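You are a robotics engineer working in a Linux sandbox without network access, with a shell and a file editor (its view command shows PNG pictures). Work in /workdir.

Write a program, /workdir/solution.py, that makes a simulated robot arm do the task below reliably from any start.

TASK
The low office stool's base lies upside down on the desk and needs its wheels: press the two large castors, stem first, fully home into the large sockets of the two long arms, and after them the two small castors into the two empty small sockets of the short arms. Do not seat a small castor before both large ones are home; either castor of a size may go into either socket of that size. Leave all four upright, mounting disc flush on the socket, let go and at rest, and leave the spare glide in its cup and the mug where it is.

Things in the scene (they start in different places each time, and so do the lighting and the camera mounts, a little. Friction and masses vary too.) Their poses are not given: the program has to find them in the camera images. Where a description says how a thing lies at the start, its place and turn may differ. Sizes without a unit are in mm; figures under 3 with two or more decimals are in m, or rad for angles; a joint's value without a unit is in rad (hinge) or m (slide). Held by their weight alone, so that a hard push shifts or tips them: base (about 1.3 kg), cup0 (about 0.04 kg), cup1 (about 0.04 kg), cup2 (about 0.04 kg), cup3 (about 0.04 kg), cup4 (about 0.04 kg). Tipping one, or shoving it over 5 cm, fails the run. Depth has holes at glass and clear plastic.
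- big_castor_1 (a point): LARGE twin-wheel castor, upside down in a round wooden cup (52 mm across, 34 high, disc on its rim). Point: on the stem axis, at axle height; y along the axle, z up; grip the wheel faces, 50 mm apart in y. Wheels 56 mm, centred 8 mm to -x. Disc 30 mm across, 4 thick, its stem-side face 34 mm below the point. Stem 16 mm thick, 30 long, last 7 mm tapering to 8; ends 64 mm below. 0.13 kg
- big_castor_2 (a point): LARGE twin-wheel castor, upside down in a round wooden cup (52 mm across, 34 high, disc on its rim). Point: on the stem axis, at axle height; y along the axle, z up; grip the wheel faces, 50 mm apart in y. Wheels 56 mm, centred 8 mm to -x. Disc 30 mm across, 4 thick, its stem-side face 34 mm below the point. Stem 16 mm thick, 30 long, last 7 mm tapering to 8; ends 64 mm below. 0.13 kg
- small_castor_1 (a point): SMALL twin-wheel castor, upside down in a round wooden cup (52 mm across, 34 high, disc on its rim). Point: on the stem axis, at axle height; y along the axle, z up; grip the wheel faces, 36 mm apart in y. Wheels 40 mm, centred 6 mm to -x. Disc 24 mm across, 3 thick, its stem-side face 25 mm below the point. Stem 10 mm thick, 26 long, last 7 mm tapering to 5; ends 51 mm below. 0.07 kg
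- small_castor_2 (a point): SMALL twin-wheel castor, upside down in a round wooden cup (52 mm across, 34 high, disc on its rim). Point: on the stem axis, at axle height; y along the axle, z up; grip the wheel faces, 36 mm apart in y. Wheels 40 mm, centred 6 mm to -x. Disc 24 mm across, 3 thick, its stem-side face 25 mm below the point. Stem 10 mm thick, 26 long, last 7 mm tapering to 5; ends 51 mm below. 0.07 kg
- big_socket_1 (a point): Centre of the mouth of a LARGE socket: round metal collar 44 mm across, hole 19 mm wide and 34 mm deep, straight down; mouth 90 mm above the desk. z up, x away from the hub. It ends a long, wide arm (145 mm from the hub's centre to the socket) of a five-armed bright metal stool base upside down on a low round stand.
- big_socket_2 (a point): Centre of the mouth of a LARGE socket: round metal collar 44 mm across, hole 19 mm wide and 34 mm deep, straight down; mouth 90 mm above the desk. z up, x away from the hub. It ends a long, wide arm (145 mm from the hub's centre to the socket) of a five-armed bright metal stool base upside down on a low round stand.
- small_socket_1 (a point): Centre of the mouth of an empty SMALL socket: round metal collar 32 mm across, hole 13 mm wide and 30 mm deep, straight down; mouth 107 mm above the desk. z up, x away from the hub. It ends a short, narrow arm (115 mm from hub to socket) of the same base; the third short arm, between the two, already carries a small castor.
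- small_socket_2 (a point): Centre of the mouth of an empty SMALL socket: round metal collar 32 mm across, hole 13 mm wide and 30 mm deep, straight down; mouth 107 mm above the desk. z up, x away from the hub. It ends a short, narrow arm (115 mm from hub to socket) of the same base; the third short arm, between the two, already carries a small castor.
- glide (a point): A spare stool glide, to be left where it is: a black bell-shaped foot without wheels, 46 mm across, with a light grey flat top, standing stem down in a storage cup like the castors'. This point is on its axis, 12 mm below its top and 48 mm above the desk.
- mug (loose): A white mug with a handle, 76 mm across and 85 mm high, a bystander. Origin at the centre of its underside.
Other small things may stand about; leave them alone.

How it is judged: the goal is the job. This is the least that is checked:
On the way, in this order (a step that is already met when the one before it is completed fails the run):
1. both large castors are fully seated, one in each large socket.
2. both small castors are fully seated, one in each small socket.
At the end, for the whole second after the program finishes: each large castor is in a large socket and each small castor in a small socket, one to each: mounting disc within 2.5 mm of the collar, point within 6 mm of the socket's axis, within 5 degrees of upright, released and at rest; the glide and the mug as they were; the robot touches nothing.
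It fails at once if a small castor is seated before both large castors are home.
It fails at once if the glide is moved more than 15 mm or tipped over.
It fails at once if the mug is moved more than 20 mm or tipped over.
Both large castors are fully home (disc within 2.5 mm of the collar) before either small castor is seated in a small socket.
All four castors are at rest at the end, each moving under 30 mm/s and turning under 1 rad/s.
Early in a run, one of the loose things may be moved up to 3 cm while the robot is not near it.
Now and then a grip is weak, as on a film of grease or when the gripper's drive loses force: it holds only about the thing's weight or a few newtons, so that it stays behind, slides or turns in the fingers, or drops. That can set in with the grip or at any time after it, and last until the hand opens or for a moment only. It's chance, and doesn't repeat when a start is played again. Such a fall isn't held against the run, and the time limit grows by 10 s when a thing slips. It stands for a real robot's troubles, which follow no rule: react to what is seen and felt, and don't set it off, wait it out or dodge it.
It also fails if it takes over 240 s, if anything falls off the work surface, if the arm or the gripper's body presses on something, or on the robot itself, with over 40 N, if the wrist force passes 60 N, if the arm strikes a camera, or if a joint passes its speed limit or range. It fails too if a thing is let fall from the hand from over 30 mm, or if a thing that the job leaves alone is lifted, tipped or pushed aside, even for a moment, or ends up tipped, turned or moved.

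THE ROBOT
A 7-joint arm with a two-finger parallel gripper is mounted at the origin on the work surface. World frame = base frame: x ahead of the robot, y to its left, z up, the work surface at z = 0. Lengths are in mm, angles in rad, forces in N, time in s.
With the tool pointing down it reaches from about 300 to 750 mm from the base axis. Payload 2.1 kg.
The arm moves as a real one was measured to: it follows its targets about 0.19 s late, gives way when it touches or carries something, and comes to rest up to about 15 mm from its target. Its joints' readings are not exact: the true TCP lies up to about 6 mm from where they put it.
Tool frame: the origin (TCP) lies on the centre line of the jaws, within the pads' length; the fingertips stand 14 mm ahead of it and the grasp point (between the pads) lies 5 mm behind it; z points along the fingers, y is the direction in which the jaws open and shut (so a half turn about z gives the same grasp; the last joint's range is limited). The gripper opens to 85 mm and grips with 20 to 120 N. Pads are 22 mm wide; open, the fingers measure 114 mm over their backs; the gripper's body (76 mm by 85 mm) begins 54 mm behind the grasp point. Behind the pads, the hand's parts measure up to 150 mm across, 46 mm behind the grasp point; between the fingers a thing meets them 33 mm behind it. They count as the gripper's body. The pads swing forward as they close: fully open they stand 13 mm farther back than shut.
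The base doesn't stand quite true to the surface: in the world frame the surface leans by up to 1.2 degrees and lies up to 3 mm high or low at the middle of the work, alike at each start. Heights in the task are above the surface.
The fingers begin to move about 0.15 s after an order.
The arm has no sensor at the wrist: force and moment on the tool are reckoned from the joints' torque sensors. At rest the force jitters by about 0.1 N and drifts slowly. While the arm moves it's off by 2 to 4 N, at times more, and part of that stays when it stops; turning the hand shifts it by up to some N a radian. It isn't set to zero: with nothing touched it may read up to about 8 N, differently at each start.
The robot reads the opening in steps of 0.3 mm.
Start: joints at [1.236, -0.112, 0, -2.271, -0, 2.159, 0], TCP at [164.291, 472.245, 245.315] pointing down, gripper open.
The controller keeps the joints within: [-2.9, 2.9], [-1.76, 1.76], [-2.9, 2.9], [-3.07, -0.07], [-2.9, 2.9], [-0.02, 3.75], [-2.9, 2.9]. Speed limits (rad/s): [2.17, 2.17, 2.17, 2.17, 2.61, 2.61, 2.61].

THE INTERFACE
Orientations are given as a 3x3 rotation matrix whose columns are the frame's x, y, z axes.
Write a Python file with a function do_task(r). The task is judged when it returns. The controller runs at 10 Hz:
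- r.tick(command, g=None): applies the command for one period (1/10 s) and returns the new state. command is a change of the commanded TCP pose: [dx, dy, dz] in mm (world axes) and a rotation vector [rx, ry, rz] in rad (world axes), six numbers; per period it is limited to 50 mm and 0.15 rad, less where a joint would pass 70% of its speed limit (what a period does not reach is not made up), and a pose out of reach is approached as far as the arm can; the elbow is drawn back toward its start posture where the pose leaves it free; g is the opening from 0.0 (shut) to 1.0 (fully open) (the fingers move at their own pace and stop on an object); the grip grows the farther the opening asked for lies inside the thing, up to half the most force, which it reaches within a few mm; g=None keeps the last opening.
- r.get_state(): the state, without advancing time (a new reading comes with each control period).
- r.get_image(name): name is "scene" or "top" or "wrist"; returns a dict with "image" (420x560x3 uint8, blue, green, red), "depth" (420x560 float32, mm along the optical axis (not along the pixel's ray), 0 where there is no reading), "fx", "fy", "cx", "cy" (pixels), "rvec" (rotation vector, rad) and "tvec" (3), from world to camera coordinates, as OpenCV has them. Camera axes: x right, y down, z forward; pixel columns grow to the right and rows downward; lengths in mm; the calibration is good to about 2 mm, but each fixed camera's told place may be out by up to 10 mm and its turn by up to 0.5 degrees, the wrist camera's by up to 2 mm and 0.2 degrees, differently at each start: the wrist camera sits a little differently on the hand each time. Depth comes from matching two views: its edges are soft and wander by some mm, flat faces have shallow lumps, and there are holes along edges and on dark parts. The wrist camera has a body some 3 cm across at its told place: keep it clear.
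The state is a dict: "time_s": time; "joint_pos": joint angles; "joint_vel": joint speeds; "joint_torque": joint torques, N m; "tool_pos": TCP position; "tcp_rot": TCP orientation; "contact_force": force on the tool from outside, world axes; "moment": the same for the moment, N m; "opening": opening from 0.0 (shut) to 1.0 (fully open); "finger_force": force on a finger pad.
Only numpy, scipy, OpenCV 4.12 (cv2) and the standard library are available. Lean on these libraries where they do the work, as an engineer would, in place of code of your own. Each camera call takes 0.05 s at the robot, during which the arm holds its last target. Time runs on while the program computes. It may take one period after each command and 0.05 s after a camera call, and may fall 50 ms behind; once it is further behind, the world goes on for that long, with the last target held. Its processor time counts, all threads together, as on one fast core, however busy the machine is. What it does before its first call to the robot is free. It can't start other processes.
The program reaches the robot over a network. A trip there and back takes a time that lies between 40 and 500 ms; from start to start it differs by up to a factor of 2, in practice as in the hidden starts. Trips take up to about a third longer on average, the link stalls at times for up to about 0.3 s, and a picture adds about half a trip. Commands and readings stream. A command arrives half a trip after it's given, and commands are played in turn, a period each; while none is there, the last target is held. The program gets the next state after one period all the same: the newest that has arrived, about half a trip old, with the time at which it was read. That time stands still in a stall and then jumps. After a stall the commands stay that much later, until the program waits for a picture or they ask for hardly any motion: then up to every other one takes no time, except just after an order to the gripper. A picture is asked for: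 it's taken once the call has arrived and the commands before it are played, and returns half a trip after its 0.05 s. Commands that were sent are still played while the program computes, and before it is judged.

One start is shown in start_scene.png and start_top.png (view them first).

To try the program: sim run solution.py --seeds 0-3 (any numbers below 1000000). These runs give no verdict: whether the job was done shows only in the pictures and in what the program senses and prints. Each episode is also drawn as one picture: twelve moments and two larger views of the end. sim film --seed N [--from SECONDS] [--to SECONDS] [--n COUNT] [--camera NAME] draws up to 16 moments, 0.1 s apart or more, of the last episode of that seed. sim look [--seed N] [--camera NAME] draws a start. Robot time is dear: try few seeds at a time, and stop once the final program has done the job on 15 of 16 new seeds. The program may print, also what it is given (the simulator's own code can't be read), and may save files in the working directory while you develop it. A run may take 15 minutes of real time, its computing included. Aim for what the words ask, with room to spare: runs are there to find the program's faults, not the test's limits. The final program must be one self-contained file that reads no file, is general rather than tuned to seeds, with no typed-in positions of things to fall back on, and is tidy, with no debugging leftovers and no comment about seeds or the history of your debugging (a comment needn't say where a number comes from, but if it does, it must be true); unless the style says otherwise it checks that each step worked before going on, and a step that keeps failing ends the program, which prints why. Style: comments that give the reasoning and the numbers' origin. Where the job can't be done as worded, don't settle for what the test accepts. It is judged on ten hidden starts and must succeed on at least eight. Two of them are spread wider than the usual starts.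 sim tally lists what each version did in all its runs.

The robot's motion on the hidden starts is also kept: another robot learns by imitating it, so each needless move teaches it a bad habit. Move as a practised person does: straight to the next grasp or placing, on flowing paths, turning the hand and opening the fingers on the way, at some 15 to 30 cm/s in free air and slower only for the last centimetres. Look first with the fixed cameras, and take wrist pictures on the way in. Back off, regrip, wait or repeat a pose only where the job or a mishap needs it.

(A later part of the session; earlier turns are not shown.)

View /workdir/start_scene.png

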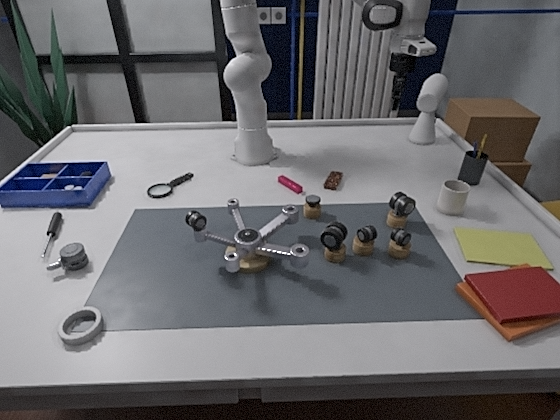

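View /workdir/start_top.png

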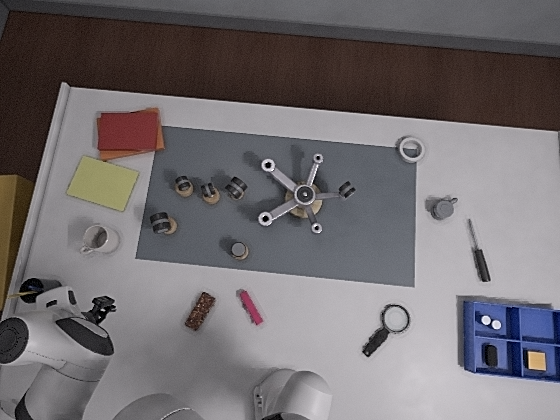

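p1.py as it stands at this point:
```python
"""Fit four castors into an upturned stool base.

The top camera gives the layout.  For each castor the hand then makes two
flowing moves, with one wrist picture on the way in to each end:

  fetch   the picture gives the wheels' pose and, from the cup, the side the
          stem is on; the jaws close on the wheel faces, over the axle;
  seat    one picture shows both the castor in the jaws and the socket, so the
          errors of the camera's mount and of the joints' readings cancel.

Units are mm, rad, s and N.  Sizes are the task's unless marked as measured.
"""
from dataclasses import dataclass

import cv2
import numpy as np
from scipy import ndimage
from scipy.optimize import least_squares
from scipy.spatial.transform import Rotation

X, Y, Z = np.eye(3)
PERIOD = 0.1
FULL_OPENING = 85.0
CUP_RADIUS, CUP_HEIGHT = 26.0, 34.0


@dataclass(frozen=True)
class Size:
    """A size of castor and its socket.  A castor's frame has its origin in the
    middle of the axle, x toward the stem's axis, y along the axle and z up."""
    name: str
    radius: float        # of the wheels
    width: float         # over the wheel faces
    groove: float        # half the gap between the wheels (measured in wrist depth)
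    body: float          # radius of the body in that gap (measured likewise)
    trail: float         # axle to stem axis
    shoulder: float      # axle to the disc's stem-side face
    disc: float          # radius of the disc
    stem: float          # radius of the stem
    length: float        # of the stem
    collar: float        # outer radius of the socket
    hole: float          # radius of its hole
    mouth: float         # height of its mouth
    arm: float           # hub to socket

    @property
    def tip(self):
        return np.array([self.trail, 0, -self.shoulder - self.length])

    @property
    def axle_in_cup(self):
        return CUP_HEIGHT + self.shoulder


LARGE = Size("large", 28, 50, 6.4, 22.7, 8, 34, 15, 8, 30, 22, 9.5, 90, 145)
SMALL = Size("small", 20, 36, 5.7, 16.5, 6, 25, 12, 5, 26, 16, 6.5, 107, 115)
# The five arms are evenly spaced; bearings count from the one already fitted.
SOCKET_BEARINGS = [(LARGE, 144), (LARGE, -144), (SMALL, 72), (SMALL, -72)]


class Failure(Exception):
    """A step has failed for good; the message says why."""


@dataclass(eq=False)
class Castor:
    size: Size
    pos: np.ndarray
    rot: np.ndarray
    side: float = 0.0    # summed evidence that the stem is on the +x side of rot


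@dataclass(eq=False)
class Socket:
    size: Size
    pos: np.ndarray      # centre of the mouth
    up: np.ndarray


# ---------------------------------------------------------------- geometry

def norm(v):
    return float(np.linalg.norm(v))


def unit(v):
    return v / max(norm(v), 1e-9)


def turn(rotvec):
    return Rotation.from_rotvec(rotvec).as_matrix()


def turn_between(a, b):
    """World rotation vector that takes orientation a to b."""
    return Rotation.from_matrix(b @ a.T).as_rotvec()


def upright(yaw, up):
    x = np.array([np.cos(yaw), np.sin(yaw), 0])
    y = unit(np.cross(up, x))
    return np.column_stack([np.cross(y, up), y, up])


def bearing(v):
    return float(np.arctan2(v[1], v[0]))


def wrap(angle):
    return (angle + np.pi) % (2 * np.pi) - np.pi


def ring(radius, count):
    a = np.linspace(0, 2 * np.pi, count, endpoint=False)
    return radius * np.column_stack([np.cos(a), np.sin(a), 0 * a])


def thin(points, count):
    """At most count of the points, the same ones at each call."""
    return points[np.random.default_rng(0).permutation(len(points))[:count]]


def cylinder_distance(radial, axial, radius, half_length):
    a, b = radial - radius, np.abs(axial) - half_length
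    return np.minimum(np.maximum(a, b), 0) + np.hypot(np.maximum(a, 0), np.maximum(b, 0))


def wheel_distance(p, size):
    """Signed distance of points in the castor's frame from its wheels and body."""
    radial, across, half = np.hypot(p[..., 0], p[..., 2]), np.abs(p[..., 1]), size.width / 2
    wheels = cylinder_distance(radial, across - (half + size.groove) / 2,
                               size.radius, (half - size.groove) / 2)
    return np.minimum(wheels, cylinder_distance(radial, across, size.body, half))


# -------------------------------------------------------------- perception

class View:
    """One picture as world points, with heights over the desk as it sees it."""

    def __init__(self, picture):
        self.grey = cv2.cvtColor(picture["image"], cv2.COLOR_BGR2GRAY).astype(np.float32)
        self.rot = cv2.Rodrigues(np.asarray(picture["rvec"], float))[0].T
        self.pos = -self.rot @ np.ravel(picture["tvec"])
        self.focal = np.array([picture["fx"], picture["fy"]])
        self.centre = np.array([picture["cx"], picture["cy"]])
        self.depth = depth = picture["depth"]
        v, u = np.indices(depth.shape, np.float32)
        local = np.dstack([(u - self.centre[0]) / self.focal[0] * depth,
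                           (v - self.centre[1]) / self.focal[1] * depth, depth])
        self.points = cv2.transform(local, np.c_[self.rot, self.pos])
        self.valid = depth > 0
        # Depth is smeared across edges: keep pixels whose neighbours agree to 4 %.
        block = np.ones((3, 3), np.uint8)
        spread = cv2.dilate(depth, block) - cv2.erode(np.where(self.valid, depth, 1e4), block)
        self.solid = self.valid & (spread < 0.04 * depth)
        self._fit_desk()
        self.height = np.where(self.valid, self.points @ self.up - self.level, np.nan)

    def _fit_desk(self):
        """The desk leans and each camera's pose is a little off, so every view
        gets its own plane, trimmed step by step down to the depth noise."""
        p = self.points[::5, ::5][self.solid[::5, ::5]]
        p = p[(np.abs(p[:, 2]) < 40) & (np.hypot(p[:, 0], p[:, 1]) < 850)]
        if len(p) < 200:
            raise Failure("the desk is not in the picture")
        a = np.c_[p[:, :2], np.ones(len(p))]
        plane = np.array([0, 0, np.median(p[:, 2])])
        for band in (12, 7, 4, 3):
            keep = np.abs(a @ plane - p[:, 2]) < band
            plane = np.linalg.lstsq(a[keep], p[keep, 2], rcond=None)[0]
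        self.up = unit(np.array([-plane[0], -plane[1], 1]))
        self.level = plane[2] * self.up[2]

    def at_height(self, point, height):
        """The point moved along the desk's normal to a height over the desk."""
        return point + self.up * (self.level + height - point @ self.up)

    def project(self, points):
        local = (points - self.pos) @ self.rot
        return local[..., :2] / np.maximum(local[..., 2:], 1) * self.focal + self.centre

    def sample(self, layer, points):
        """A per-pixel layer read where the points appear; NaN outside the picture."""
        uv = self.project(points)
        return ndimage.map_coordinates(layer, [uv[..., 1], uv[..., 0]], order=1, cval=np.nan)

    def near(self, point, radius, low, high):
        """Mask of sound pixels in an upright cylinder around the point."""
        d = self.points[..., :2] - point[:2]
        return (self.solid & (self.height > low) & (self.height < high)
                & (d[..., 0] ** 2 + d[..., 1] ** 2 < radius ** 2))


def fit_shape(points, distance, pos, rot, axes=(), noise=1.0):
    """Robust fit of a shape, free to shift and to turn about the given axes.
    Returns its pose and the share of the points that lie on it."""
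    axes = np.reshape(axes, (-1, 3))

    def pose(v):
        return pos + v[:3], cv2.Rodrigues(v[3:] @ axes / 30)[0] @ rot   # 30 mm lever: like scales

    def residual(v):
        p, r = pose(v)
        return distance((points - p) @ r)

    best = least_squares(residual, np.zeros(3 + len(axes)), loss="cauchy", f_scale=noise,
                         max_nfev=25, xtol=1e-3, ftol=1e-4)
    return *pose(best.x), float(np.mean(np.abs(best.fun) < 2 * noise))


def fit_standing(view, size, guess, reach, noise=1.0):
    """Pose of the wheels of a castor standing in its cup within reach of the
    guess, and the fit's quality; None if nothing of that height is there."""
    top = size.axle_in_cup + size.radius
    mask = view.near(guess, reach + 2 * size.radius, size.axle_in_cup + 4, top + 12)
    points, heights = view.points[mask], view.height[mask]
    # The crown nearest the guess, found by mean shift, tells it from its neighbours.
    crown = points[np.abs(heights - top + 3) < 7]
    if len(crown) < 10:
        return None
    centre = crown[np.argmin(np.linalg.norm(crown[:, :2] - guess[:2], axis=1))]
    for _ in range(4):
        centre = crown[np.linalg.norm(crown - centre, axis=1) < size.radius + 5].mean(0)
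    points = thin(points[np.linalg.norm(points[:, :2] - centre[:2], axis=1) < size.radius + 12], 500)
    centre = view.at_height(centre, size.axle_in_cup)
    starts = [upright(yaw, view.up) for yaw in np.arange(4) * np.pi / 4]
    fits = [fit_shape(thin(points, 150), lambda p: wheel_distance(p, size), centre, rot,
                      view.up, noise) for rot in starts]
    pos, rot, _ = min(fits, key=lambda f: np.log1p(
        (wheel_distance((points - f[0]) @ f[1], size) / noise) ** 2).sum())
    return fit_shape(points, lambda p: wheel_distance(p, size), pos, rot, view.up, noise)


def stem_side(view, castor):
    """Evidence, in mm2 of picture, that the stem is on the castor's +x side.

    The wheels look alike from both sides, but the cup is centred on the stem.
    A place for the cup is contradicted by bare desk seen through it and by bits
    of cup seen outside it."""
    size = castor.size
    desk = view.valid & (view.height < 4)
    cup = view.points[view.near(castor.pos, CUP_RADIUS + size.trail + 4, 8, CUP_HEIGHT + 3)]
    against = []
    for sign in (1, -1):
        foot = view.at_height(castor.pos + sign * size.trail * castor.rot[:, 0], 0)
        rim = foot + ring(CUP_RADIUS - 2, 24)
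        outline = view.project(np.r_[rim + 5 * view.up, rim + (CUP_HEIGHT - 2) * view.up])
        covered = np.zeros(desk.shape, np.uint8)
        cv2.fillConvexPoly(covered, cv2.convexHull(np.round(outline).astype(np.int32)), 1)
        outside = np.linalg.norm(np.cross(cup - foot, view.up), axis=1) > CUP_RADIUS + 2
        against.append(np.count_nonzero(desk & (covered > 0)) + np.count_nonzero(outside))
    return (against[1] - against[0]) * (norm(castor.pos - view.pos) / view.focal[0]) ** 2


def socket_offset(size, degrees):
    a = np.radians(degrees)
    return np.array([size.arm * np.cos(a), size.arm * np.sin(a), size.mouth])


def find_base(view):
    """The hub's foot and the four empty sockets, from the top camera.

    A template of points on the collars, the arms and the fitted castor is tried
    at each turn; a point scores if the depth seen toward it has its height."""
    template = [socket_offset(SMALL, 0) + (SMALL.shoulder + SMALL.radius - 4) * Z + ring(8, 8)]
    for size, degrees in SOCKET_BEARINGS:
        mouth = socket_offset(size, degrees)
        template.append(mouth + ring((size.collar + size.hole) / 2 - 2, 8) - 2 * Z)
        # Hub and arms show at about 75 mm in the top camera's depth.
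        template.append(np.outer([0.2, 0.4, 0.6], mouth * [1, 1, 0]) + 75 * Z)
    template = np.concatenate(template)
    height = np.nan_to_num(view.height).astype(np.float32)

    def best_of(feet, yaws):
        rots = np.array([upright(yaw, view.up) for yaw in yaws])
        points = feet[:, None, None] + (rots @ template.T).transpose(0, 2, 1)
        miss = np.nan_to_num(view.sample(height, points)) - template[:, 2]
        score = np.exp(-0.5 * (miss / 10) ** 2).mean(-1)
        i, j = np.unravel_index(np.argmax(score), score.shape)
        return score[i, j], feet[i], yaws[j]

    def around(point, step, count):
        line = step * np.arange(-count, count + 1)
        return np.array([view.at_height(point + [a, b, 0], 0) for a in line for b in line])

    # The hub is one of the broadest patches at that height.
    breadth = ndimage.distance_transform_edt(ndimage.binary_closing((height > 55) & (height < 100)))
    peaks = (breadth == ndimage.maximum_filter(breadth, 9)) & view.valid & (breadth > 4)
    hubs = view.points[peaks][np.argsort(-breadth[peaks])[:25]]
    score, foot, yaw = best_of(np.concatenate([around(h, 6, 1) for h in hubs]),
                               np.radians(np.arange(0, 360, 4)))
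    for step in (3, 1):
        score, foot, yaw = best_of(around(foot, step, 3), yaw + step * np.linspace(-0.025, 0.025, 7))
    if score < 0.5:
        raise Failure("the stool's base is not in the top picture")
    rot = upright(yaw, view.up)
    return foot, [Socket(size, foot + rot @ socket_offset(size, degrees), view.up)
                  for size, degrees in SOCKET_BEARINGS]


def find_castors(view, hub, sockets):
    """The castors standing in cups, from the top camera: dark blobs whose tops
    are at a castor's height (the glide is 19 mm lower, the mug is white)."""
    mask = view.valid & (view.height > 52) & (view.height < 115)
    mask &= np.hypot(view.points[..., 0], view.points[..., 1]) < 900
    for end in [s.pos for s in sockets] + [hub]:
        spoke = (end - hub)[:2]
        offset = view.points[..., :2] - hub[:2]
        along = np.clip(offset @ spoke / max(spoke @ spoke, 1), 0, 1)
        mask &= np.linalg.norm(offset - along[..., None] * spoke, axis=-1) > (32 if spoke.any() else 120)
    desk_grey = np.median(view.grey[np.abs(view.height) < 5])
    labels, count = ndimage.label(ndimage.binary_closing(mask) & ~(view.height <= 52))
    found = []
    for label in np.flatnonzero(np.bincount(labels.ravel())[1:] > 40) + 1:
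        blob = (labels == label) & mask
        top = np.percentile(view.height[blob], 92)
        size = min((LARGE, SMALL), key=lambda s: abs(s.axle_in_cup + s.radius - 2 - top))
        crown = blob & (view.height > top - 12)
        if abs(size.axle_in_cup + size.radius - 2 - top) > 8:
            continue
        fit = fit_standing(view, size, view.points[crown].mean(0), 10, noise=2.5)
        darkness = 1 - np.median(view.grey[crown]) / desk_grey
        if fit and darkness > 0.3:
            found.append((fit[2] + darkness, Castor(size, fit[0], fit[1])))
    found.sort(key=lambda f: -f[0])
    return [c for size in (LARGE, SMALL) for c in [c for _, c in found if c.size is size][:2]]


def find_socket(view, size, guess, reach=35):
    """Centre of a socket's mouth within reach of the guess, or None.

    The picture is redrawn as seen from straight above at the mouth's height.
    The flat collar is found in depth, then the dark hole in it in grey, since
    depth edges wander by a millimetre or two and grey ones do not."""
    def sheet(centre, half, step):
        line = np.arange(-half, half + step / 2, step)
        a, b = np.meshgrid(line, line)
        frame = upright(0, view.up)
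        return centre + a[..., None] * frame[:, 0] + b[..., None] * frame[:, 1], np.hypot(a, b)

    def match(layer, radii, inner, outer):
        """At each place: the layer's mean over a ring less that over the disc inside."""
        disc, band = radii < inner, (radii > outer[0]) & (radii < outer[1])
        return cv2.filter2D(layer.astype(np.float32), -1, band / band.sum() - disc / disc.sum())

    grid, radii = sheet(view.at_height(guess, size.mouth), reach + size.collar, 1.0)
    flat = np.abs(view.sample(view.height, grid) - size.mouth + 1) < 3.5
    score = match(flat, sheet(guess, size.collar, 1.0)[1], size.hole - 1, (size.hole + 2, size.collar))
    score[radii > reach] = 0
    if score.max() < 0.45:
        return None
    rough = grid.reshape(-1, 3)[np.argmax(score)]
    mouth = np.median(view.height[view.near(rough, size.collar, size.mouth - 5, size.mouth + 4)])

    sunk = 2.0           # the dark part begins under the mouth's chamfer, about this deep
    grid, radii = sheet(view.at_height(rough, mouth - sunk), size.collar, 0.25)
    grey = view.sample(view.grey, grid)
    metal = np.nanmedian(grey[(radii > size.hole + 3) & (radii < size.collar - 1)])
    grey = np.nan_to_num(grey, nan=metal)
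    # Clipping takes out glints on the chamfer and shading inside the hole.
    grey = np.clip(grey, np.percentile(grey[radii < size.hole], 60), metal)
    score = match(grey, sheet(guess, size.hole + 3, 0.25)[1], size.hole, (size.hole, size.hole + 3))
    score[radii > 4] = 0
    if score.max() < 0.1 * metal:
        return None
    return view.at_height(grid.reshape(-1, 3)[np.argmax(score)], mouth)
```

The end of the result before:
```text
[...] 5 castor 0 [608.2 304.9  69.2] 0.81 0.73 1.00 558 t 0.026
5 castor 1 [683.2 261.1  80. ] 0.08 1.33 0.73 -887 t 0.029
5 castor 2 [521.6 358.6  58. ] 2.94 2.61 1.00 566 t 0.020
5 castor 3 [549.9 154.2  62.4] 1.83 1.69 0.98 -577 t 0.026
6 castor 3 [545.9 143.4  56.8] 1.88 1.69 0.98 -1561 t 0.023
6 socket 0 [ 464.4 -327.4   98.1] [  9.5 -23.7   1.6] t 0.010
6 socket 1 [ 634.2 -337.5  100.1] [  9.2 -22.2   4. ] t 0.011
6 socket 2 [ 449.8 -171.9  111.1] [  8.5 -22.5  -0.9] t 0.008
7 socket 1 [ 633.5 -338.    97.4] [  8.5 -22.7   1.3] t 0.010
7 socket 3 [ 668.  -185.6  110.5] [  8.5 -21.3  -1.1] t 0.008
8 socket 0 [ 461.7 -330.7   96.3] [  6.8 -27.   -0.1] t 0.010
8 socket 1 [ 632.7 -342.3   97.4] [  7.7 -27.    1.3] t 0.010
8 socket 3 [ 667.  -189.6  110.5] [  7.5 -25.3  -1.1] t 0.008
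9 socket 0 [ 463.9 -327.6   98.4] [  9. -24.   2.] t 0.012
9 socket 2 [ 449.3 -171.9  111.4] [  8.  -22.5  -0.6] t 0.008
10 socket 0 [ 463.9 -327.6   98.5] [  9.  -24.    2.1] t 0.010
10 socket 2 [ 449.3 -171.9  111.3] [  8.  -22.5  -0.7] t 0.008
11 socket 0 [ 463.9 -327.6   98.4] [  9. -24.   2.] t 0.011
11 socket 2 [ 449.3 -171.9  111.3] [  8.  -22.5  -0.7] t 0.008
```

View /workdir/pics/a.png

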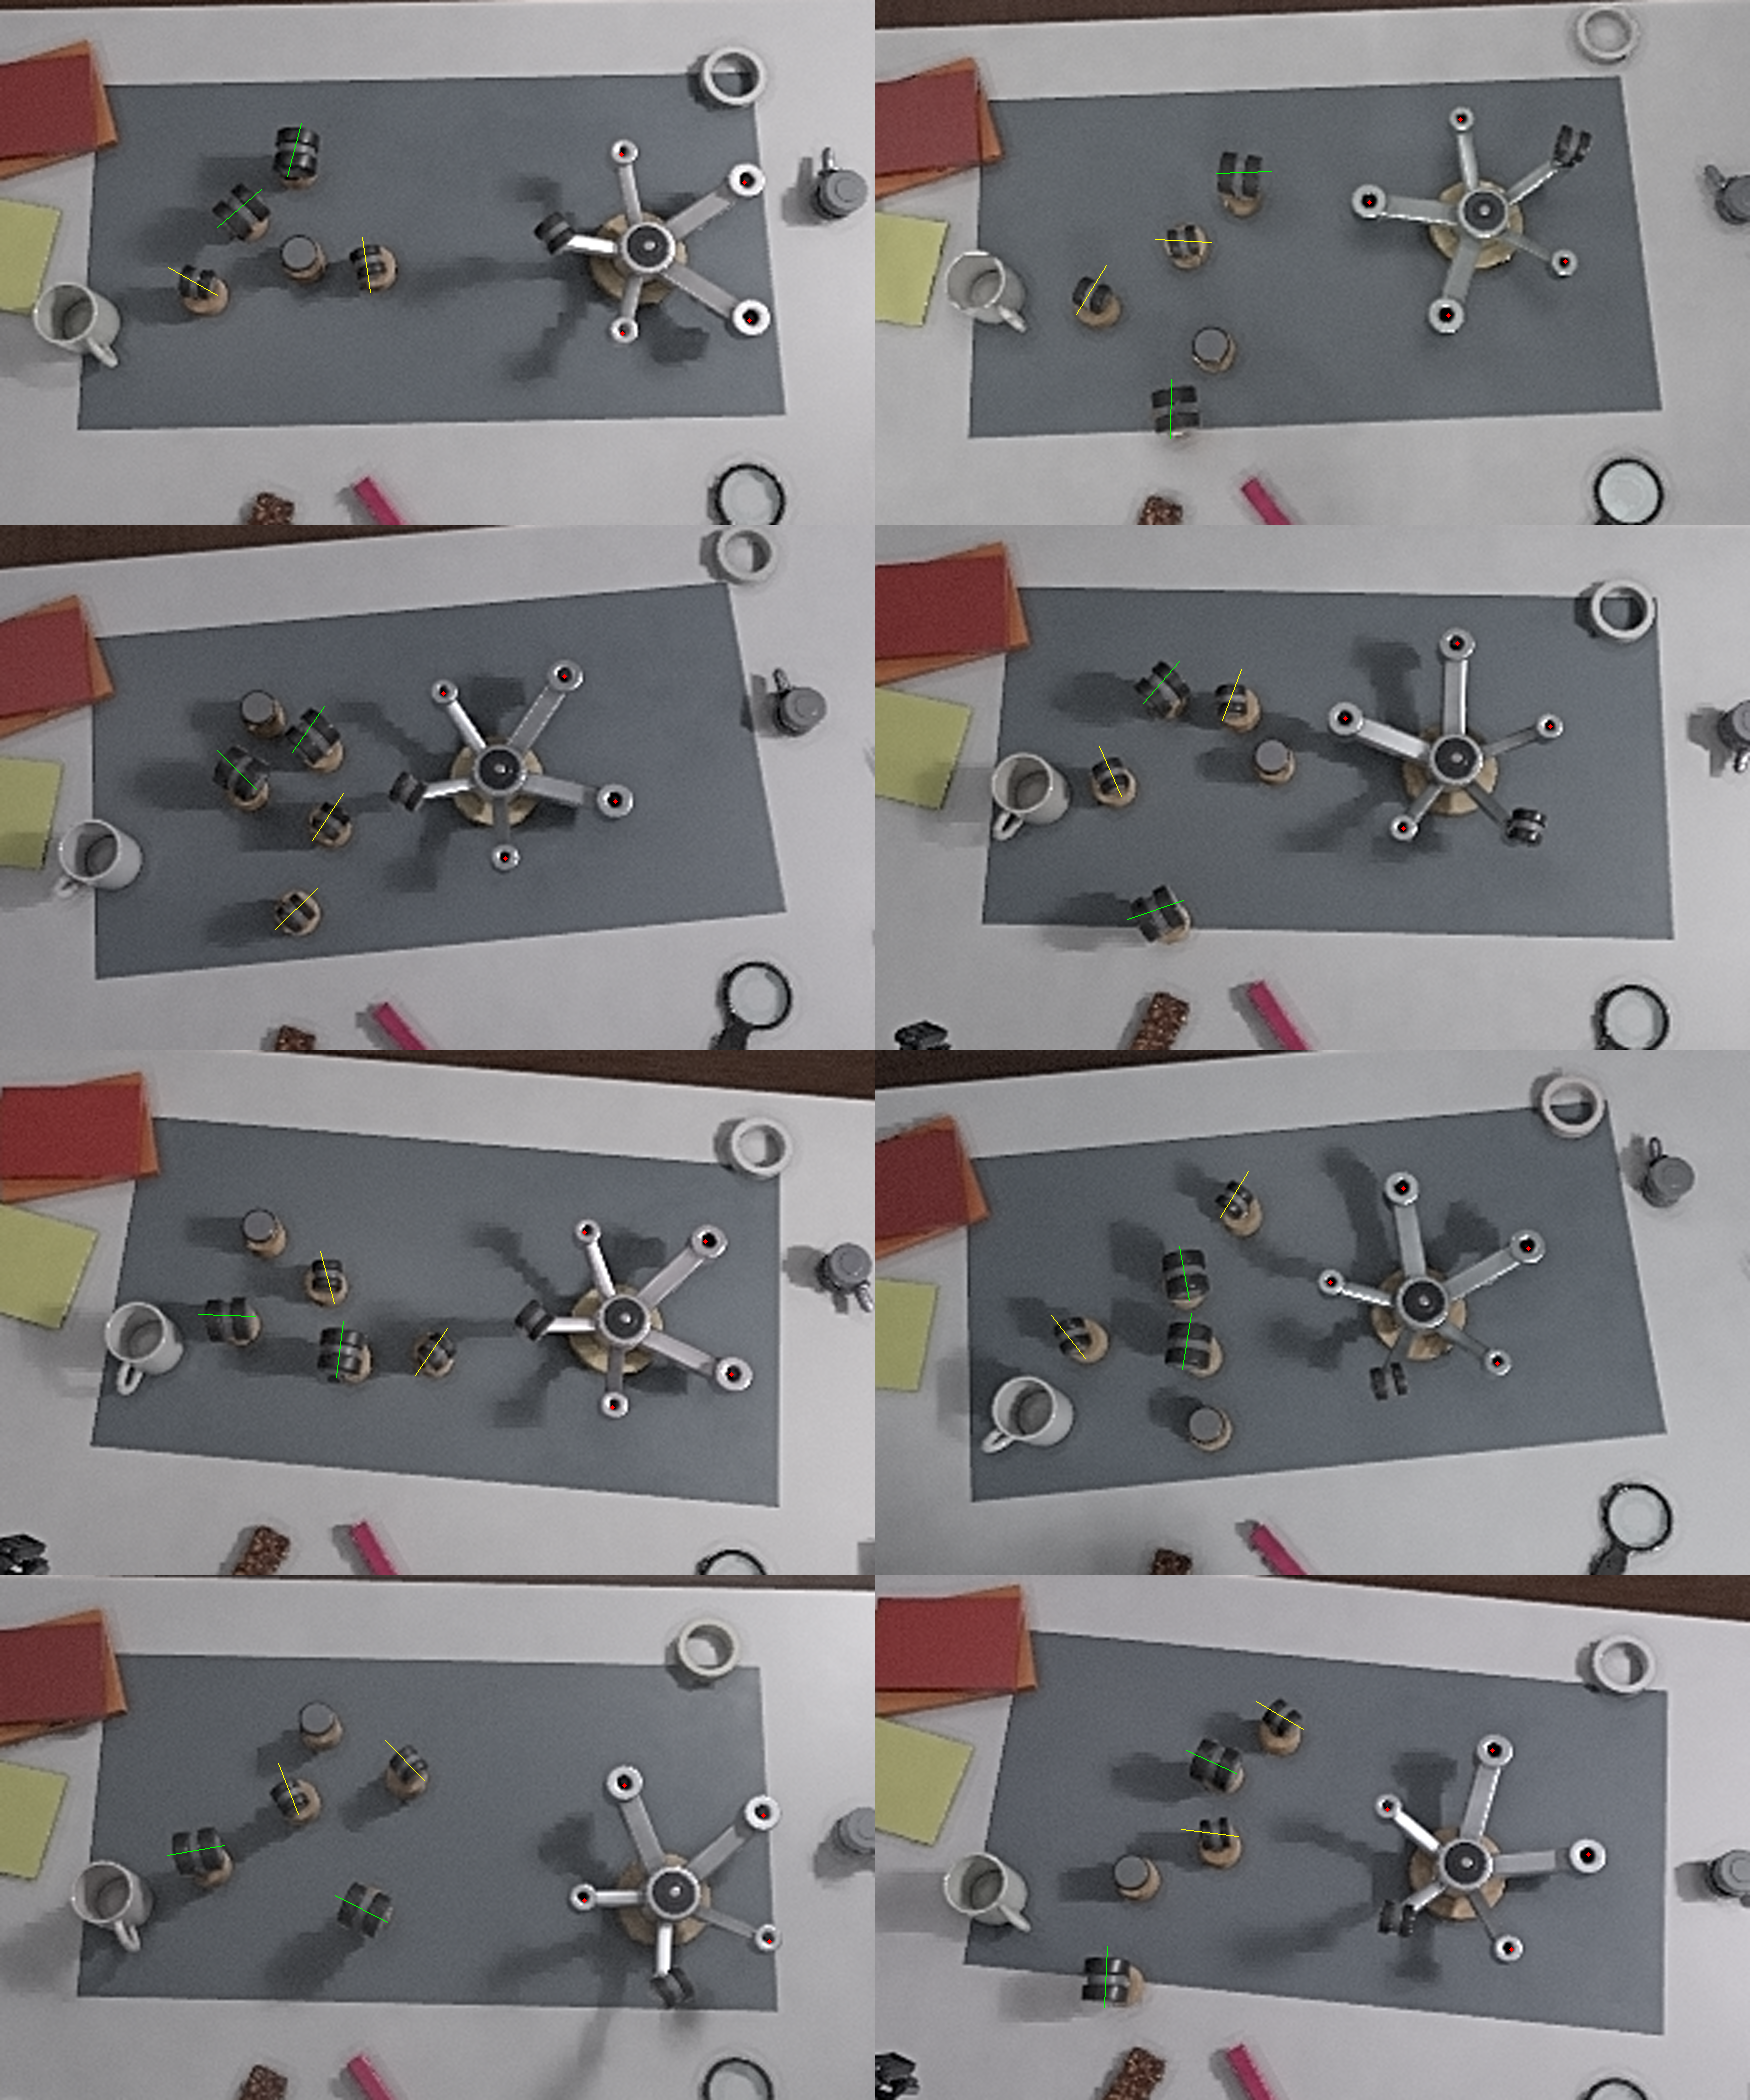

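```bash
cd /workdir; sed -i 's/def find_socket(view, size, guess, reach=35)/def find_socket(view, size, guess, reach=55)/' p1.py; cat > p2.py <<'E'

# ------------------------------------------------------------------ motion

FAST = 280.0             # free air
ACCELERATION = 550.0
TURN_RATE = 1.15         # under the controller's 1.5 rad/s and joint 7's 1.8


def line(a, b):
    return np.linspace(a, b, max(2, int(norm(b - a)) + 1))


def curve(a, leave, arrive, b):
    """Cubic Bezier from a to b; leave and arrive are its handles at either end."""
    t = np.linspace(0, 1, 120)[:, None]
    return ((1 - t) ** 3 * a + 3 * (1 - t) ** 2 * t * (a + leave)
            + 3 * (1 - t) * t ** 2 * (b + arrive) + t ** 3 * b)


def smooth(u):
    u = np.clip(u, 0, 1)
    return u * u * (3 - 2 * u)


class Arm:
    """Streams a planned pose, less the arm's estimated offset from its targets.

    Sag and joint friction leave the arm some mm and about a degree from its
    target.  That offset is the reading less the target sent one lag earlier;
    comparing with the old target keeps the loop stable despite the network."""

    def __init__(self, robot):
        self.robot = robot
        self.state = robot.get_state()
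        self.pos, self.rot = self.state["tool_pos"].copy(), self.state["tcp_rot"].copy()
        self.offset = np.zeros(6)
        self.lag = 0.55          # the arm's 0.19 s and a network trip; refined in fast moves
        self.clock = self.state["time_s"]
        self.sent = [(self.clock - 10, self.pos, self.rot)]
        self.correct = np.ones(6)

    def _target_at(self, time):
        times = [s[0] for s in self.sent]
        i = min(max(np.searchsorted(times, time), 1), len(times) - 1)
        (_, p0, r0), (t1, p1, r1) = self.sent[i - 1], self.sent[i]
        u = np.clip(1 - (t1 - time) / PERIOD, 0, 1)
        return p0 + u * (p1 - p0), turn(u * turn_between(r0, r1)) @ r0

    def _estimate(self):
        time = self.state["time_s"] - self.lag
        (p0, r0), (p, r), (p1, r1) = (self._target_at(time + dt) for dt in (-0.15, 0, 0.15))
        velocity = np.r_[p1 - p0, turn_between(r0, r1)] / 0.3
        error = np.r_[self.state["tool_pos"] - p, turn_between(r, self.state["tcp_rot"])] - self.offset
        speed = norm(velocity[:3])
        if speed > 120:
            self.lag = np.clip(self.lag - 0.15 * (error[:3] @ velocity[:3]) / speed ** 2, 0.2, 1.0)
        # Along a moving axis an error of timing looks like an offset, so it counts less.
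        doubt = (velocity / [15, 15, 15, 0.06, 0.06, 0.06]) ** 2 + (speed / 130) ** 2
        self.offset = self.offset + 0.4 * self.correct * error / (1 + doubt)

    def step(self, pos=None, rot=None, opening=None):
        """One control period toward a pose (by default the same again); opening in mm."""
        self.pos = self.pos if pos is None else pos
        self.rot = self.rot if rot is None else rot
        pos, rot = self.pos - self.offset[:3], turn(-self.offset[3:]) @ self.rot
        _, last_pos, last_rot = self.sent[-1]
        before = self.state["time_s"]
        self.state = self.robot.tick(np.r_[pos - last_pos, turn_between(last_rot, rot)],
                                     None if opening is None else opening / FULL_OPENING)
        self.clock = max(self.clock + PERIOD, self.state["time_s"] - 0.02)
        self.sent = self.sent[-25:] + [(self.clock, pos, rot)]
        if self.state["time_s"] > before:
            self._estimate()

    def wait(self, done, seconds):
        """Hold the pose until done() or the time is up; says which."""
        for _ in range(round(seconds / PERIOD)):
            if done():
                return True
            self.step()
        return done()

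    def look(self, camera="wrist"):
        view = View(self.robot.get_image(camera))
        self.state = self.robot.get_state()
        self.clock = max(self.clock, self.state["time_s"])
        return view

    @property
    def opening(self):
        return self.state["opening"] * FULL_OPENING

    @property
    def force(self):
        return self.state["contact_force"]

    def follow(self, legs, rot=None, turning=None, opening=None, stop=None, end_speed=0.0):
        """Run through legs of (points, top speed) as one move, turning to rot
        during the leg numbered turning (by default all the way); the fingers are
        set as the turn begins.  Returns False if stop() ended it early."""
        rot = self.rot if rot is None else rot
        points = np.concatenate([self.pos[None]] + [p for p, _ in legs])
        limit = np.concatenate([[legs[0][1]]] + [np.full(len(p), float(v)) for p, v in legs])
        edges = np.cumsum([0] + [len(p) for p, _ in legs])
        first, last = (0, edges[-1]) if turning is None else edges[turning:turning + 2]
        gaps = np.linalg.norm(np.diff(points, axis=0), axis=1) + 1e-6
        # Slow down in bends, to keep the sideways acceleration moderate.
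        heading = ndimage.uniform_filter1d(np.diff(points, axis=0) / gaps[:, None], 5, axis=0)
        bend = np.linalg.norm(np.diff(heading, axis=0), axis=1) / ndimage.uniform_filter1d(gaps, 5)[1:]
        limit[1:-1] = np.minimum(limit[1:-1], np.sqrt(1.5 * ACCELERATION / (bend + 1e-6)))
        start_rot, swing = self.rot, turn_between(self.rot, rot)
        limit[0] = 25.0
        limit[-1] = max(end_speed, 10.0)
        distance = np.r_[0, np.cumsum(gaps)]
        room = 2 * ACCELERATION * np.abs(distance[:, None] - distance)
        speed = np.sqrt((limit ** 2 + room).min(1))
        spans = 2 * gaps / (speed[1:] + speed[:-1])
        # A smooth turn peaks at 1.5 times its mean rate; stretch its leg to allow for that.
        spans[first:last] *= max(1, 1.5 * norm(swing) / TURN_RATE / spans[first:last].sum())
        times = np.r_[0, np.cumsum(spans)]
        for t in np.linspace(0, times[-1], max(1, round(times[-1] / PERIOD)) + 1)[1:]:
            share = smooth((t - times[first]) / (times[last] - times[first]))
            self.step(np.array([np.interp(t, times, axis) for axis in points.T]),
                      turn(share * swing) @ start_rot, opening if t >= times[first] else None)
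            if stop and stop():
                return False
        return True


class Obstacles:
    """Height map of what stands on the desk, for choosing the height of a move."""
    CELL, CORNER, SHAPE = 5.0, np.array([-200.0, -900.0]), (240, 360)

    def __init__(self, view):
        self.top = np.zeros(self.SHAPE, np.float32)
        points = view.points[view.valid & (view.height > 15) & (view.height < 170)]
        np.maximum.at(self.top, self._cells(points), points[:, 2])

    def _cells(self, points):
        cells = np.clip((points[..., :2] - self.CORNER) // self.CELL, 0, np.subtract(self.SHAPE, 1))
        return tuple(np.moveaxis(cells.astype(int), -1, 0))

    def set(self, point, radius, top):
        i, j = self._cells(point)
        cv2.circle(self.top, (int(j), int(i)), round(radius / self.CELL), float(top), -1)

    def arc(self, start, end, hang):
        """The shortest smooth path between two TCP places that clears everything.
        hang is how far the fingers or their load reach below the TCP."""
        # (radius, reach below the TCP) of the load, the wheels or fingers, and the hand.
        # The radii allow 30 mm for the top camera's error and for things that are moved.
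        floor = np.zeros_like(self.top)
        for radius, reach in ((50, hang), (85, min(hang, 30)), (110, -45)):
            disc = cv2.getStructuringElement(cv2.MORPH_ELLIPSE, (2 * int(radius / self.CELL) + 1,) * 2)
            floor = np.maximum(floor, cv2.dilate(self.top, disc) + reach + 15)
        best, least = None, np.inf
        for rise in range(30, 330, 20):
            for fall in (0, 20, 40, 70, 110, 160):
                path = curve(start, rise * Z, fall * Z + 0.15 * (start - end) * [1, 1, 0], end)
                # The first and last centimetres are beside things by intent.
                away = np.minimum(*(np.linalg.norm((path - p)[:, :2], axis=1) for p in (start, end)))
                short = np.max((floor[self._cells(path)] - path[:, 2]) * smooth((away - 5) / 35))
                cost = np.linalg.norm(np.diff(path, axis=0), axis=1).sum() + 30 * max(short, 0)
                if cost < least:
                    best, least = path, cost
        return best


# ---------------------------------------------------------------- the task

GRIP_ABOVE_AXLE = 3.0    # TCP over the axle: the pads span it, and the palm clears the wheels
HAND_DOWN = np.diag([1.0, -1.0, -1.0])


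def wrist_turn(pos, rot):
    """Roughly joint 7's angle with the hand pointing down: zero with x outward."""
    return wrap(bearing(pos) - bearing(rot[:, 0]))


class Job:
    def __init__(self, robot):
        self.arm = Arm(robot)
        picture = robot.get_image("top")
        view = View(picture)
        self.hub, self.sockets = find_base(view)
        self.castors = find_castors(view, self.hub, self.sockets)
        if len(self.castors) < 4:
            raise Failure("found only %d of the four castors" % len(self.castors))
        self.obstacles = Obstacles(view)
        self.mount = None

    def log(self, *a):
        print("%.1f" % self.arm.clock, *a)

    def hand_in(self, view):
        """The hand's pose when a wrist picture was taken."""
        rot = view.rot @ self.mount[1].T
        return view.pos - rot @ self.mount[0], rot

    def run(self):
        arm = self.arm
        for size in (LARGE, LARGE, SMALL, SMALL):
            castor = min((c for c in self.castors if c.size is size), key=lambda c: norm(c.pos - arm.pos))
            socket = min((s for s in self.sockets if s.size is size), key=lambda s: -norm(s.pos - castor.pos))
            held = self.fetch(castor, socket)
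            self.seat(held, socket)
            self.castors.remove(castor)
            self.sockets.remove(socket)
        arm.follow([(line(arm.pos, arm.pos + 70 * Z), 200)])

    def grasp_rot(self, castor, socket):
        """Of the two ways to hold the wheel faces, the one that needs less turning."""
        def cost(rot):
            onward = abs(wrap(bearing(rot[:, 0]) - self.seat_yaw(rot, castor.pos, socket)))
            twist = wrist_turn(castor.pos, rot)
            return (abs(twist - wrist_turn(self.arm.pos, self.arm.rot)) + 0.7 * onward
                    + 20 * max(abs(twist) - 2.4, 0))
        return min((castor.rot @ turn(a * Z) @ HAND_DOWN for a in (0, np.pi)), key=cost)

    @staticmethod
    def seat_yaw(rot, start, socket):
        """The hand's yaw at the socket: changed no more than it takes to have the
        camera (on the hand's -x side) lead, so that it sees the socket coming."""
        back = bearing(start - socket.pos)
        yaw = back + np.clip(wrap(bearing(rot[:, 0]) - back), -1.1, 1.1)
        return bearing(socket.pos) + np.clip(wrap(yaw - bearing(socket.pos)), -2.3, 2.3)

    def fetch(self, castor, socket):
        arm, size = self.arm, castor.size
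        opening = size.width + 18
        hover = castor.pos + (size.radius + 65) * Z
        clear = arm.pos + (35 if arm.pos[2] < 200 else 0) * Z
        arm.follow([(line(arm.pos, clear), 150), (self.obstacles.arc(clear, hover, 14), FAST)],
                   self.grasp_rot(castor, socket), turning=1, opening=opening, end_speed=40)
        view = arm.look()
        if self.mount is None:
            self.mount = np.array([-71.45, 7.71, -127.93]), turn(np.zeros(3))
            self.mount = self.mount[0], np.array(MOUNT)
        pos, rot, quality = fit_standing(view, size, castor.pos, 40)
        self.log("castor", pos - castor.pos, quality)
        castor.pos, castor.rot = pos, rot
        side = stem_side(view, castor)
        if side < 0:
            castor.rot = castor.rot @ turn(np.pi * Z)
        rot = min((castor.rot @ turn(a * Z) @ HAND_DOWN for a in (0, np.pi)),
                  key=lambda r: norm(turn_between(arm.rot, r)))
        grip = castor.pos + GRIP_ABOVE_AXLE * view.up
        above = castor.pos + (size.radius + 25) * view.up
        arm.follow([(curve(arm.pos, -10 * Z, 15 * view.up, above), 160),
                    (line(above, grip + 15 * view.up), 110), (line(grip + 15 * view.up, grip), 70)], rot, turning=0)
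        arm.wait(lambda: norm(arm.state["tool_pos"] - grip) < 8, 1.5)
        arm.correct[:] = 0
        arm.step(opening=size.width - 10)
        arm.wait(lambda: arm.state["finger_force"] > 15, 1.5)
        hand, rot = arm.state["tool_pos"], arm.state["tcp_rot"]
        held = Castor(size, rot.T @ (castor.pos - hand), rot.T @ castor.rot)
        self.log("grip", side, held.pos, arm.opening, arm.state["finger_force"])
        # The pads square the wheel faces to themselves and centre them.
        y = Y * np.sign(held.rot[1, 1])
        x = unit(np.cross(y, held.rot[:, 2]))
        held.rot = np.column_stack([x, y, np.cross(x, y)])
        held.pos[1] = 0
        self.obstacles.set(castor.pos, 48, castor.pos[2] - size.shoulder)
        return held

    def see_held(self, view, held):
        hand, rot = self.hand_in(view)
        size = held.size
        p = (view.points[view.solid & (view.depth < 200)] - hand) @ rot
        p = p[(np.abs(p[:, 1] - held.pos[1]) < size.width / 2 - 3) & (p[:, 2] > -32)
              & (np.linalg.norm(p - held.pos, axis=1) < size.radius + 25)]
        pos, _, quality = fit_shape(thin(p, 600), lambda q: wheel_distance(q, size), held.pos, held.rot)
        self.log("held", pos, quality, len(p))
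        return Castor(size, pos, held.rot)

    def seat(self, held, socket):
        arm, size = self.arm, held.size

        def hand_over(height, rot):
            """TCP place that puts the stem's tip on the socket's axis at this height."""
            return socket.pos + height * socket.up - rot @ (held.pos + held.rot @ size.tip)

        def level(yaw):
            rot = upright(yaw, socket.up) @ HAND_DOWN
            axis = rot @ held.rot[:, 2]
            return turn(np.cross(axis, socket.up)) @ rot

        yaw = self.seat_yaw(arm.rot, arm.pos, socket)
        rot = level(yaw)
        hover = hand_over(55, rot) + 35 * rot[:, 0]
        clear = arm.pos - (size.length + 8) * arm.rot[:, 2]
        arm.correct[:] = 1
        arm.follow([(line(arm.pos, clear), 110), (self.obstacles.arc(clear, hover, 4 - size.tip[2]), FAST)],
                   rot, turning=1, end_speed=40)
        view = arm.look()
        held = self.see_held(view, held)
        found = find_socket(view, size, socket.pos)
        self.log("socket", found - socket.pos, arm.lag)
        shift = found - socket.pos
        for s in self.sockets:
            s.pos = s.pos + shift
        socket.up = view.up
        rot = level(yaw)
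        above = hand_over(24, rot)
        arm.follow([(curve(arm.pos, 0.3 * (above - arm.pos) * [1, 1, 0.3], 15 * socket.up, above), 150),
                    (line(above, hand_over(5, rot)), 45)], rot, turning=0, end_speed=30)

        def tip():
            return arm.state["tool_pos"] + arm.state["tcp_rot"] @ (held.pos + held.rot @ size.tip) - socket.pos

        arm.wait(lambda: norm(np.cross(tip(), socket.up)) < 2.0, 2.5)
        self.log("gate", tip())
        rest = arm.force.copy()
        arm.correct[:] = 0

        def watch():
            self.log("   ", tip(), arm.force - rest, arm.state["finger_force"])
        arm.follow([(line(arm.pos, hand_over(-size.length - 2, rot)), 35)], stop=watch)
        arm.wait(watch, 0.8)
        view = arm.look()
        held = self.see_held(view, held)
        hand, rot = self.hand_in(view)
        self.log("seated", hand + rot @ (held.pos + held.rot @ size.tip) - socket.pos + size.length * socket.up)
        arm.step(opening=size.width + 18)
        arm.wait(lambda: arm.opening > size.width + 4, 1.5)
        arm.correct[:] = 1
        self.obstacles.set(socket.pos, size.radius + 12, socket.pos[2] + size.shoulder + size.radius)


def do_task(r):
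    np.set_printoptions(precision=1, suppress=True)
    try:
        Job(r).run()
    except Failure as why:
        print("Stopped:", why)
E
python3 - <<'E'
import pickle,cv2,numpy as np
d=pickle.load(open('data/s0.pkl','rb'));R=cv2.Rodrigues(d['wrist']['rvec'])[0]
open('p3.py','w').write('MOUNT=%r\n'%(d['s']['tcp_rot'].T@R.T).tolist())
E
cat > rec.py <<'E'

import pickle as _pk, traceback as _tb
_do = do_task
class _Rec:
    def __init__(s, r): s.r=r; s.log=[]; s.ims=[]
    def get_state(s): return s.r.get_state()
    def tick(s, c, g=None):
        st=s.r.tick(c,g); s.log.append(dict(st,cmd=np.array(c),g=g)); return st
    def get_image(s, n):
        im=s.r.get_image(n); s.ims.append((n,im,len(s.log),s.r.get_state())); return im
def do_task(r):
    q=_Rec(r)
    try: _do(q)
    except Exception: _tb.print_exc(file=__import__('sys').stdout)
    finally:
        tag='%d'%(abs([i for i in q.ims if i[0]=='top'][0][1]['tvec'].ravel()[0])*1000)
        print('tag',tag); _pk.dump((q.log,q.ims),open('/workdir/data/run_%s.pkl'%tag,'wb'))
E
cat p1.py p2.py p3.py rec.py > dev.py; sim run dev.py --seeds 0
```

```text
seed 0: ran (61.61 s, 0.4 s of it while the program computed)
  peaks (forces smoothed over 0.04 s; joint_speed as a share of its limit): {'wrist_N': 6.19, 'joint_speed': 0.33}
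  printed:
    3.5 castor [-1.   4.3  1.4] 1.0
    5.7 grip 359.98943798373256 [-2.9 -0.7  5. ] 49.017330210772826 62.605050802230835
    9.4 held [-2.9 -2.3  4.2] 0.9983333333333333 13324
    9.4 socket [  6.7 -22.2   0.7] 0.5628323513319543
    12.9 gate [2.9 0.1 4.3]
    13.0     [ 2.7 -0.2  4.3] [ 0.4 -0.2  0.1] 62.607725858688354
    13.1     [ 2.3 -0.6  4.1] [0.5 0.2 0.4] 62.61009335517883
    13.2     [ 2.  -0.9  3.9] [ 0.2 -0.2  0.3] 62.6118528842926
    13.3     [ 1.7 -1.   3.7] [-0.6 -0.9  0.2] 62.611509561538696
    13.4     [ 1.5 -1.1  3.4] [-1.4 -0.1  0.5] 62.61024355888367
    13.5     [ 1.4 -1.   2.8] [-1.7  0.1  0.4] 62.60935664176941
    13.6     [ 0.6 -0.4  0.4] [-0.1 -1.4 -0.2] 62.60882377624512
    13.7     [-0.2  0.3 -1.8] [ 0.4 -0.3 -0.6] 62.6079797744751
    13.8     [-0.8  0.6 -4.2] [-0.3 -0.3  0.1] 62.608559131622314
    13.9     [-1.   0.8 -6.2] [-0.8  1.6  1. ] 62.607951164245605
    14.0     [ -1.2   0.7 -10.6] [-0.5  0.6 -0.5] 62.60801911354065
    14.0     [ -1.2   0.7 -10.6] [-0.5  0.6 -0.5] 62.60801911354065
    14.1     [ -1.2   0.6 -14.2] [-0.9  0.2  0.3] 62.60814428329468
    14.2     [ -1.2   0.5 -17.5] [-0.9  0.1 -0. ] 62.60825514793396
    14.3     [ -1.2   0.4 -20.8] [-1.3 -0.2  0.2] 62.6081657409668
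    14.4     [ -1.2   0.3 -24.5] [-0.  -1.   0.4] 62.608909606933594
    14.5     [ -1.2   0.2 -28. ] [-0.8 -0.4  0.4] 62.60968565940857
    14.6     [ -1.2   0.1 -29.6] [-0.8 -0.9 -0.6] 62.608712911605835
    14.7     [ -1.    0.  -29.9] [-1.1 -0.2  0.4] 62.813966274261475
    14.8     [ -1.    0.  -29.9] [-0.8 -0.5 -0.2] 62.86121964454651
    15.4 held [-2.8 -1.9  4.2] 0.9866666666666667 13554
    15.4 seated [-0.9  0.4  0. ]
    19.4 castor [-2.2  2.8  4.1] 1.0
    21.7 grip 372.7993490354457 [-0.1 -3.3  4.5] 49.017330210772826 62.108927965164185
    25.2 held [ 0.6 -1.7  3.9] 1.0 13224
    25.2 socket [-1.8  1.   0.7] 0.643508368413164
    28.6 gate [2.8 0.9 4.2]
    28.7     [ 1.7 -0.2  3.3] [ 0.9  0.7 -0.1] 62.19563126564026
    28.8     [ 1.5 -0.5  3.1] [ 0.1  1.1 -0.3] 62.19604969024658
    28.9     [ 1.4 -0.6  3.1] [ 0.2  0.7 -0.1] 62.19565272331238
    29.0     [ 1.3 -0.7  3. ] [ 0.2  0.6 -0.1] 62.19627141952515
    29.1     [ 1.3 -0.8  3. ] [ 0.1  0.1 -0.2] 62.19630718231201
    29.2     [ 1.3 -0.8  2.9] [ 0.3  0.1 -0.2] 62.19509840011597
    29.3     [ 1.2 -0.7  1.8] [0.2 0.  0.1] 62.19488024711609
    29.4     [ 0.7 -0.5  0.1] [ 0.2 -0.5 -0.7] 62.195234298706055
    29.5     [-0.1 -0.2 -3.1] [-1.1  0.3  0.4] 62.19585657119751
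    29.6     [-0.5 -0.  -5.6] [ 0.2 -0.6 -1.6] 62.19589948654175
    29.7     [-0.7  0.  -9.3] [-0.3  0.5 -0. ] 62.1962034702301
    29.7     [-0.7  0.  -9.3] [-0.3  0.5 -0. ] 62.1962034702301
    29.8     [ -0.8   0.  -12. ] [ 0.1  0.7 -0.1] 62.19629645347595
    29.9     [ -0.8  -0.  -15.3] [-0.9 -0.2 -0.1] 62.19603896141052
    30.0     [ -0.8  -0.1 -20.3] [ 0.5 -1.4 -0.3] 62.196078300476074
    30.1     [ -0.8  -0.2 -23.2] [0.4 0.2 0.5] 62.196056842803955
    30.2     [ -0.8  -0.2 -23.2] [0.4 0.2 0.5] 62.196056842803955
    30.3     [ -0.7  -0.3 -29.9] [ 0.7 -0.3 -0.9] 62.18777775764465
    30.4     [ -0.1  -0.7 -30. ] [ 0.9 -0.3  2.5] 62.3734974861145
    30.5     [ -0.   -0.8 -30. ] [ 0.7 -0.5  2.3] 62.39336013793945
    31.1 held [ 0.6 -1.9  4. ] 0.9833333333333333 13573
    31.1 seated [-0.4 -0.2 -0. ]
    34.9 castor [2.4 0.4 4.2] 1.0
    37.2 grip 449.6918837391926 [ 1.2 -0.3  5.8] 34.796252927400474 59.90409851074219
    39.7 held [ 2.7 -1.6  5.2] 0.9616666666666667 6143
    39.7 socket [-1.2  0.7 -0.3] 0.581864496212367
    41.9 gate [1.6 1.  8.3]
    42.0     [1.7 1.  7.6] [ 0.  -0.7 -0.1] 59.80911612510681
    42.1     [1.9 1.1 7.2] [ 0.2 -0.7 -0.7] 59.80927526950836
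    42.2     [2.3 1.4 6.4] [ 0.6 -0.8 -0.6] 59.809250235557556
    42.3     [2.5 1.5 6.1] [ 0.1 -1.5 -0.7] 59.809682965278625
    42.4     [2.7 1.6 5.6] [ 0.3 -1.3 -0.1] 59.80871021747589
    42.5     [2.7 1.7 4.2] [ 0.1 -1.   1.3] 59.80856895446777
    42.6     [2.6 1.7 1.3] [ 0.3 -1.2  0.6] 59.8089998960495
    42.7     [ 2.5  1.7 -2.3] [ 0.9 -0.4  0. ] 59.80880677700043
    42.8     [ 1.9  1.7 -6.2] [-0.8  0.6  1.8] 59.83491361141205
    42.9     [ 1.2  1.3 -9.7] [-0.3 -1.4  0.4] 59.82736945152283
    42.9     [ 1.2  1.3 -9.7] [-0.3 -1.4  0.4] 59.82736945152283
    43.0     [  1.2   1.3 -12.3] [-0.5 -0.6  0.6] 59.8282527923584
    43.1     [  1.2   1.3 -16.3] [-0.6 -1.7  1.1] 59.82921481132507
    43.2     [  1.2   1.4 -18.9] [-0.7 -0.3  0.2] 59.82889473438263
    43.3     [  1.2   1.4 -23.1] [-0.1 -0.6  1. ] 59.82981204986572
    43.4     [  1.3   1.4 -26.1] [-1.8 -0.6  5.7] 60.7329797744751
    43.5     [  1.6   1.1 -26. ] [-1.8 -0.5  2.6] 60.16206443309784
    43.6     [  1.7   1.1 -25.9] [-2.1 -0.5  3.3] 60.16899347305298
    43.7     [  1.6   1.1 -26. ] [-2.3 -0.4  3.5] 60.17010569572449
    44.2 held [ 2.5 -1.8  5.4] 0.845 7037
    44.2 seated [ 1.2  1.5 -0.2]
    48.2 castor [-4.5 -0.3  3.2] 1.0
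    50.4 grip 355.05438511245626 [ 4.3 -0.9  2.5] 35.09882903981265 59.950493574142456
    53.7 held [ 5.5 -2.5  1.9] 1.0 5985
    53.7 socket [ 0.  -0.5 -1.3] 0.5706690542508225
    56.3 gate [-2.   0.2  5.4]
    56.4     [-1.7  0.2  5.1] [0.6 0.3 0.1] 59.76083278656006
    56.5     [-1.4  0.3  5. ] [1.  0.  0.6] 59.7605037689209
    56.6     [-1.2  0.3  4.9] [0.7 0.3 1.1] 59.76068437099457
    56.7     [-1.2  0.3  4.8] [0.6 0.6 1.4] 59.760738015174866
    56.8     [-1.1  0.3  4.8] [0.5 0.5 1.1] 59.76006746292114
    56.9     [-0.4  0.   3.2] [ 0.4 -0.1  1.8] 59.76014971733093
    57.0     [-0.1 -0.2  2. ] [0.1 0.5 1.5] 59.76012468338013
    57.1     [ 0.7 -0.6 -2.3] [0.3 1.3 1.4] 59.76049482822418
    57.2     [ 1.  -0.8 -4.4] [1.2 0.4 1.3] 59.76057529449463
    57.3     [ 0.2 -0.5 -9.7] [-1.1  1.6  1.2] 59.8643034696579
    57.3     [ 0.2 -0.5 -9.7] [-1.1  1.6  1.2] 59.8643034696579
    57.4     [  0.1  -0.6 -10.5] [-0.4  1.8  1.4] 59.86408352851868
    57.5     [  0.   -0.6 -16.3] [-0.4  1.3  1.9] 59.865628480911255
    57.6     [ -0.   -0.6 -20.1] [-1.5  0.4  1.3] 59.865256547927856
    57.7     [ -0.1  -0.7 -23.1] [-0.6  1.4  1.3] 59.86423194408417
    57.8     [ -0.1  -0.8 -25.9] [-1.8  2.2  6.2] 60.46727478504181
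    57.9     [  0.1  -0.8 -25.9] [-1.4  2.1  3. ] 60.062745809555054
    58.0     [  0.1  -0.8 -25.9] [-1.3  2.2  3. ] 60.062116384506226
    58.1     [  0.1  -0.8 -25.9] [-1.4  2.2  3.4] 60.066343545913696
    58.6 held [ 5.5 -2.   1.9] 0.9433333333333334 6433
    58.6 seated [ 0.2 -0.1  0. ]
    tag 78351
seed 0 drawn, picture: /workdir/pics/film_10_0.png
1 run
```

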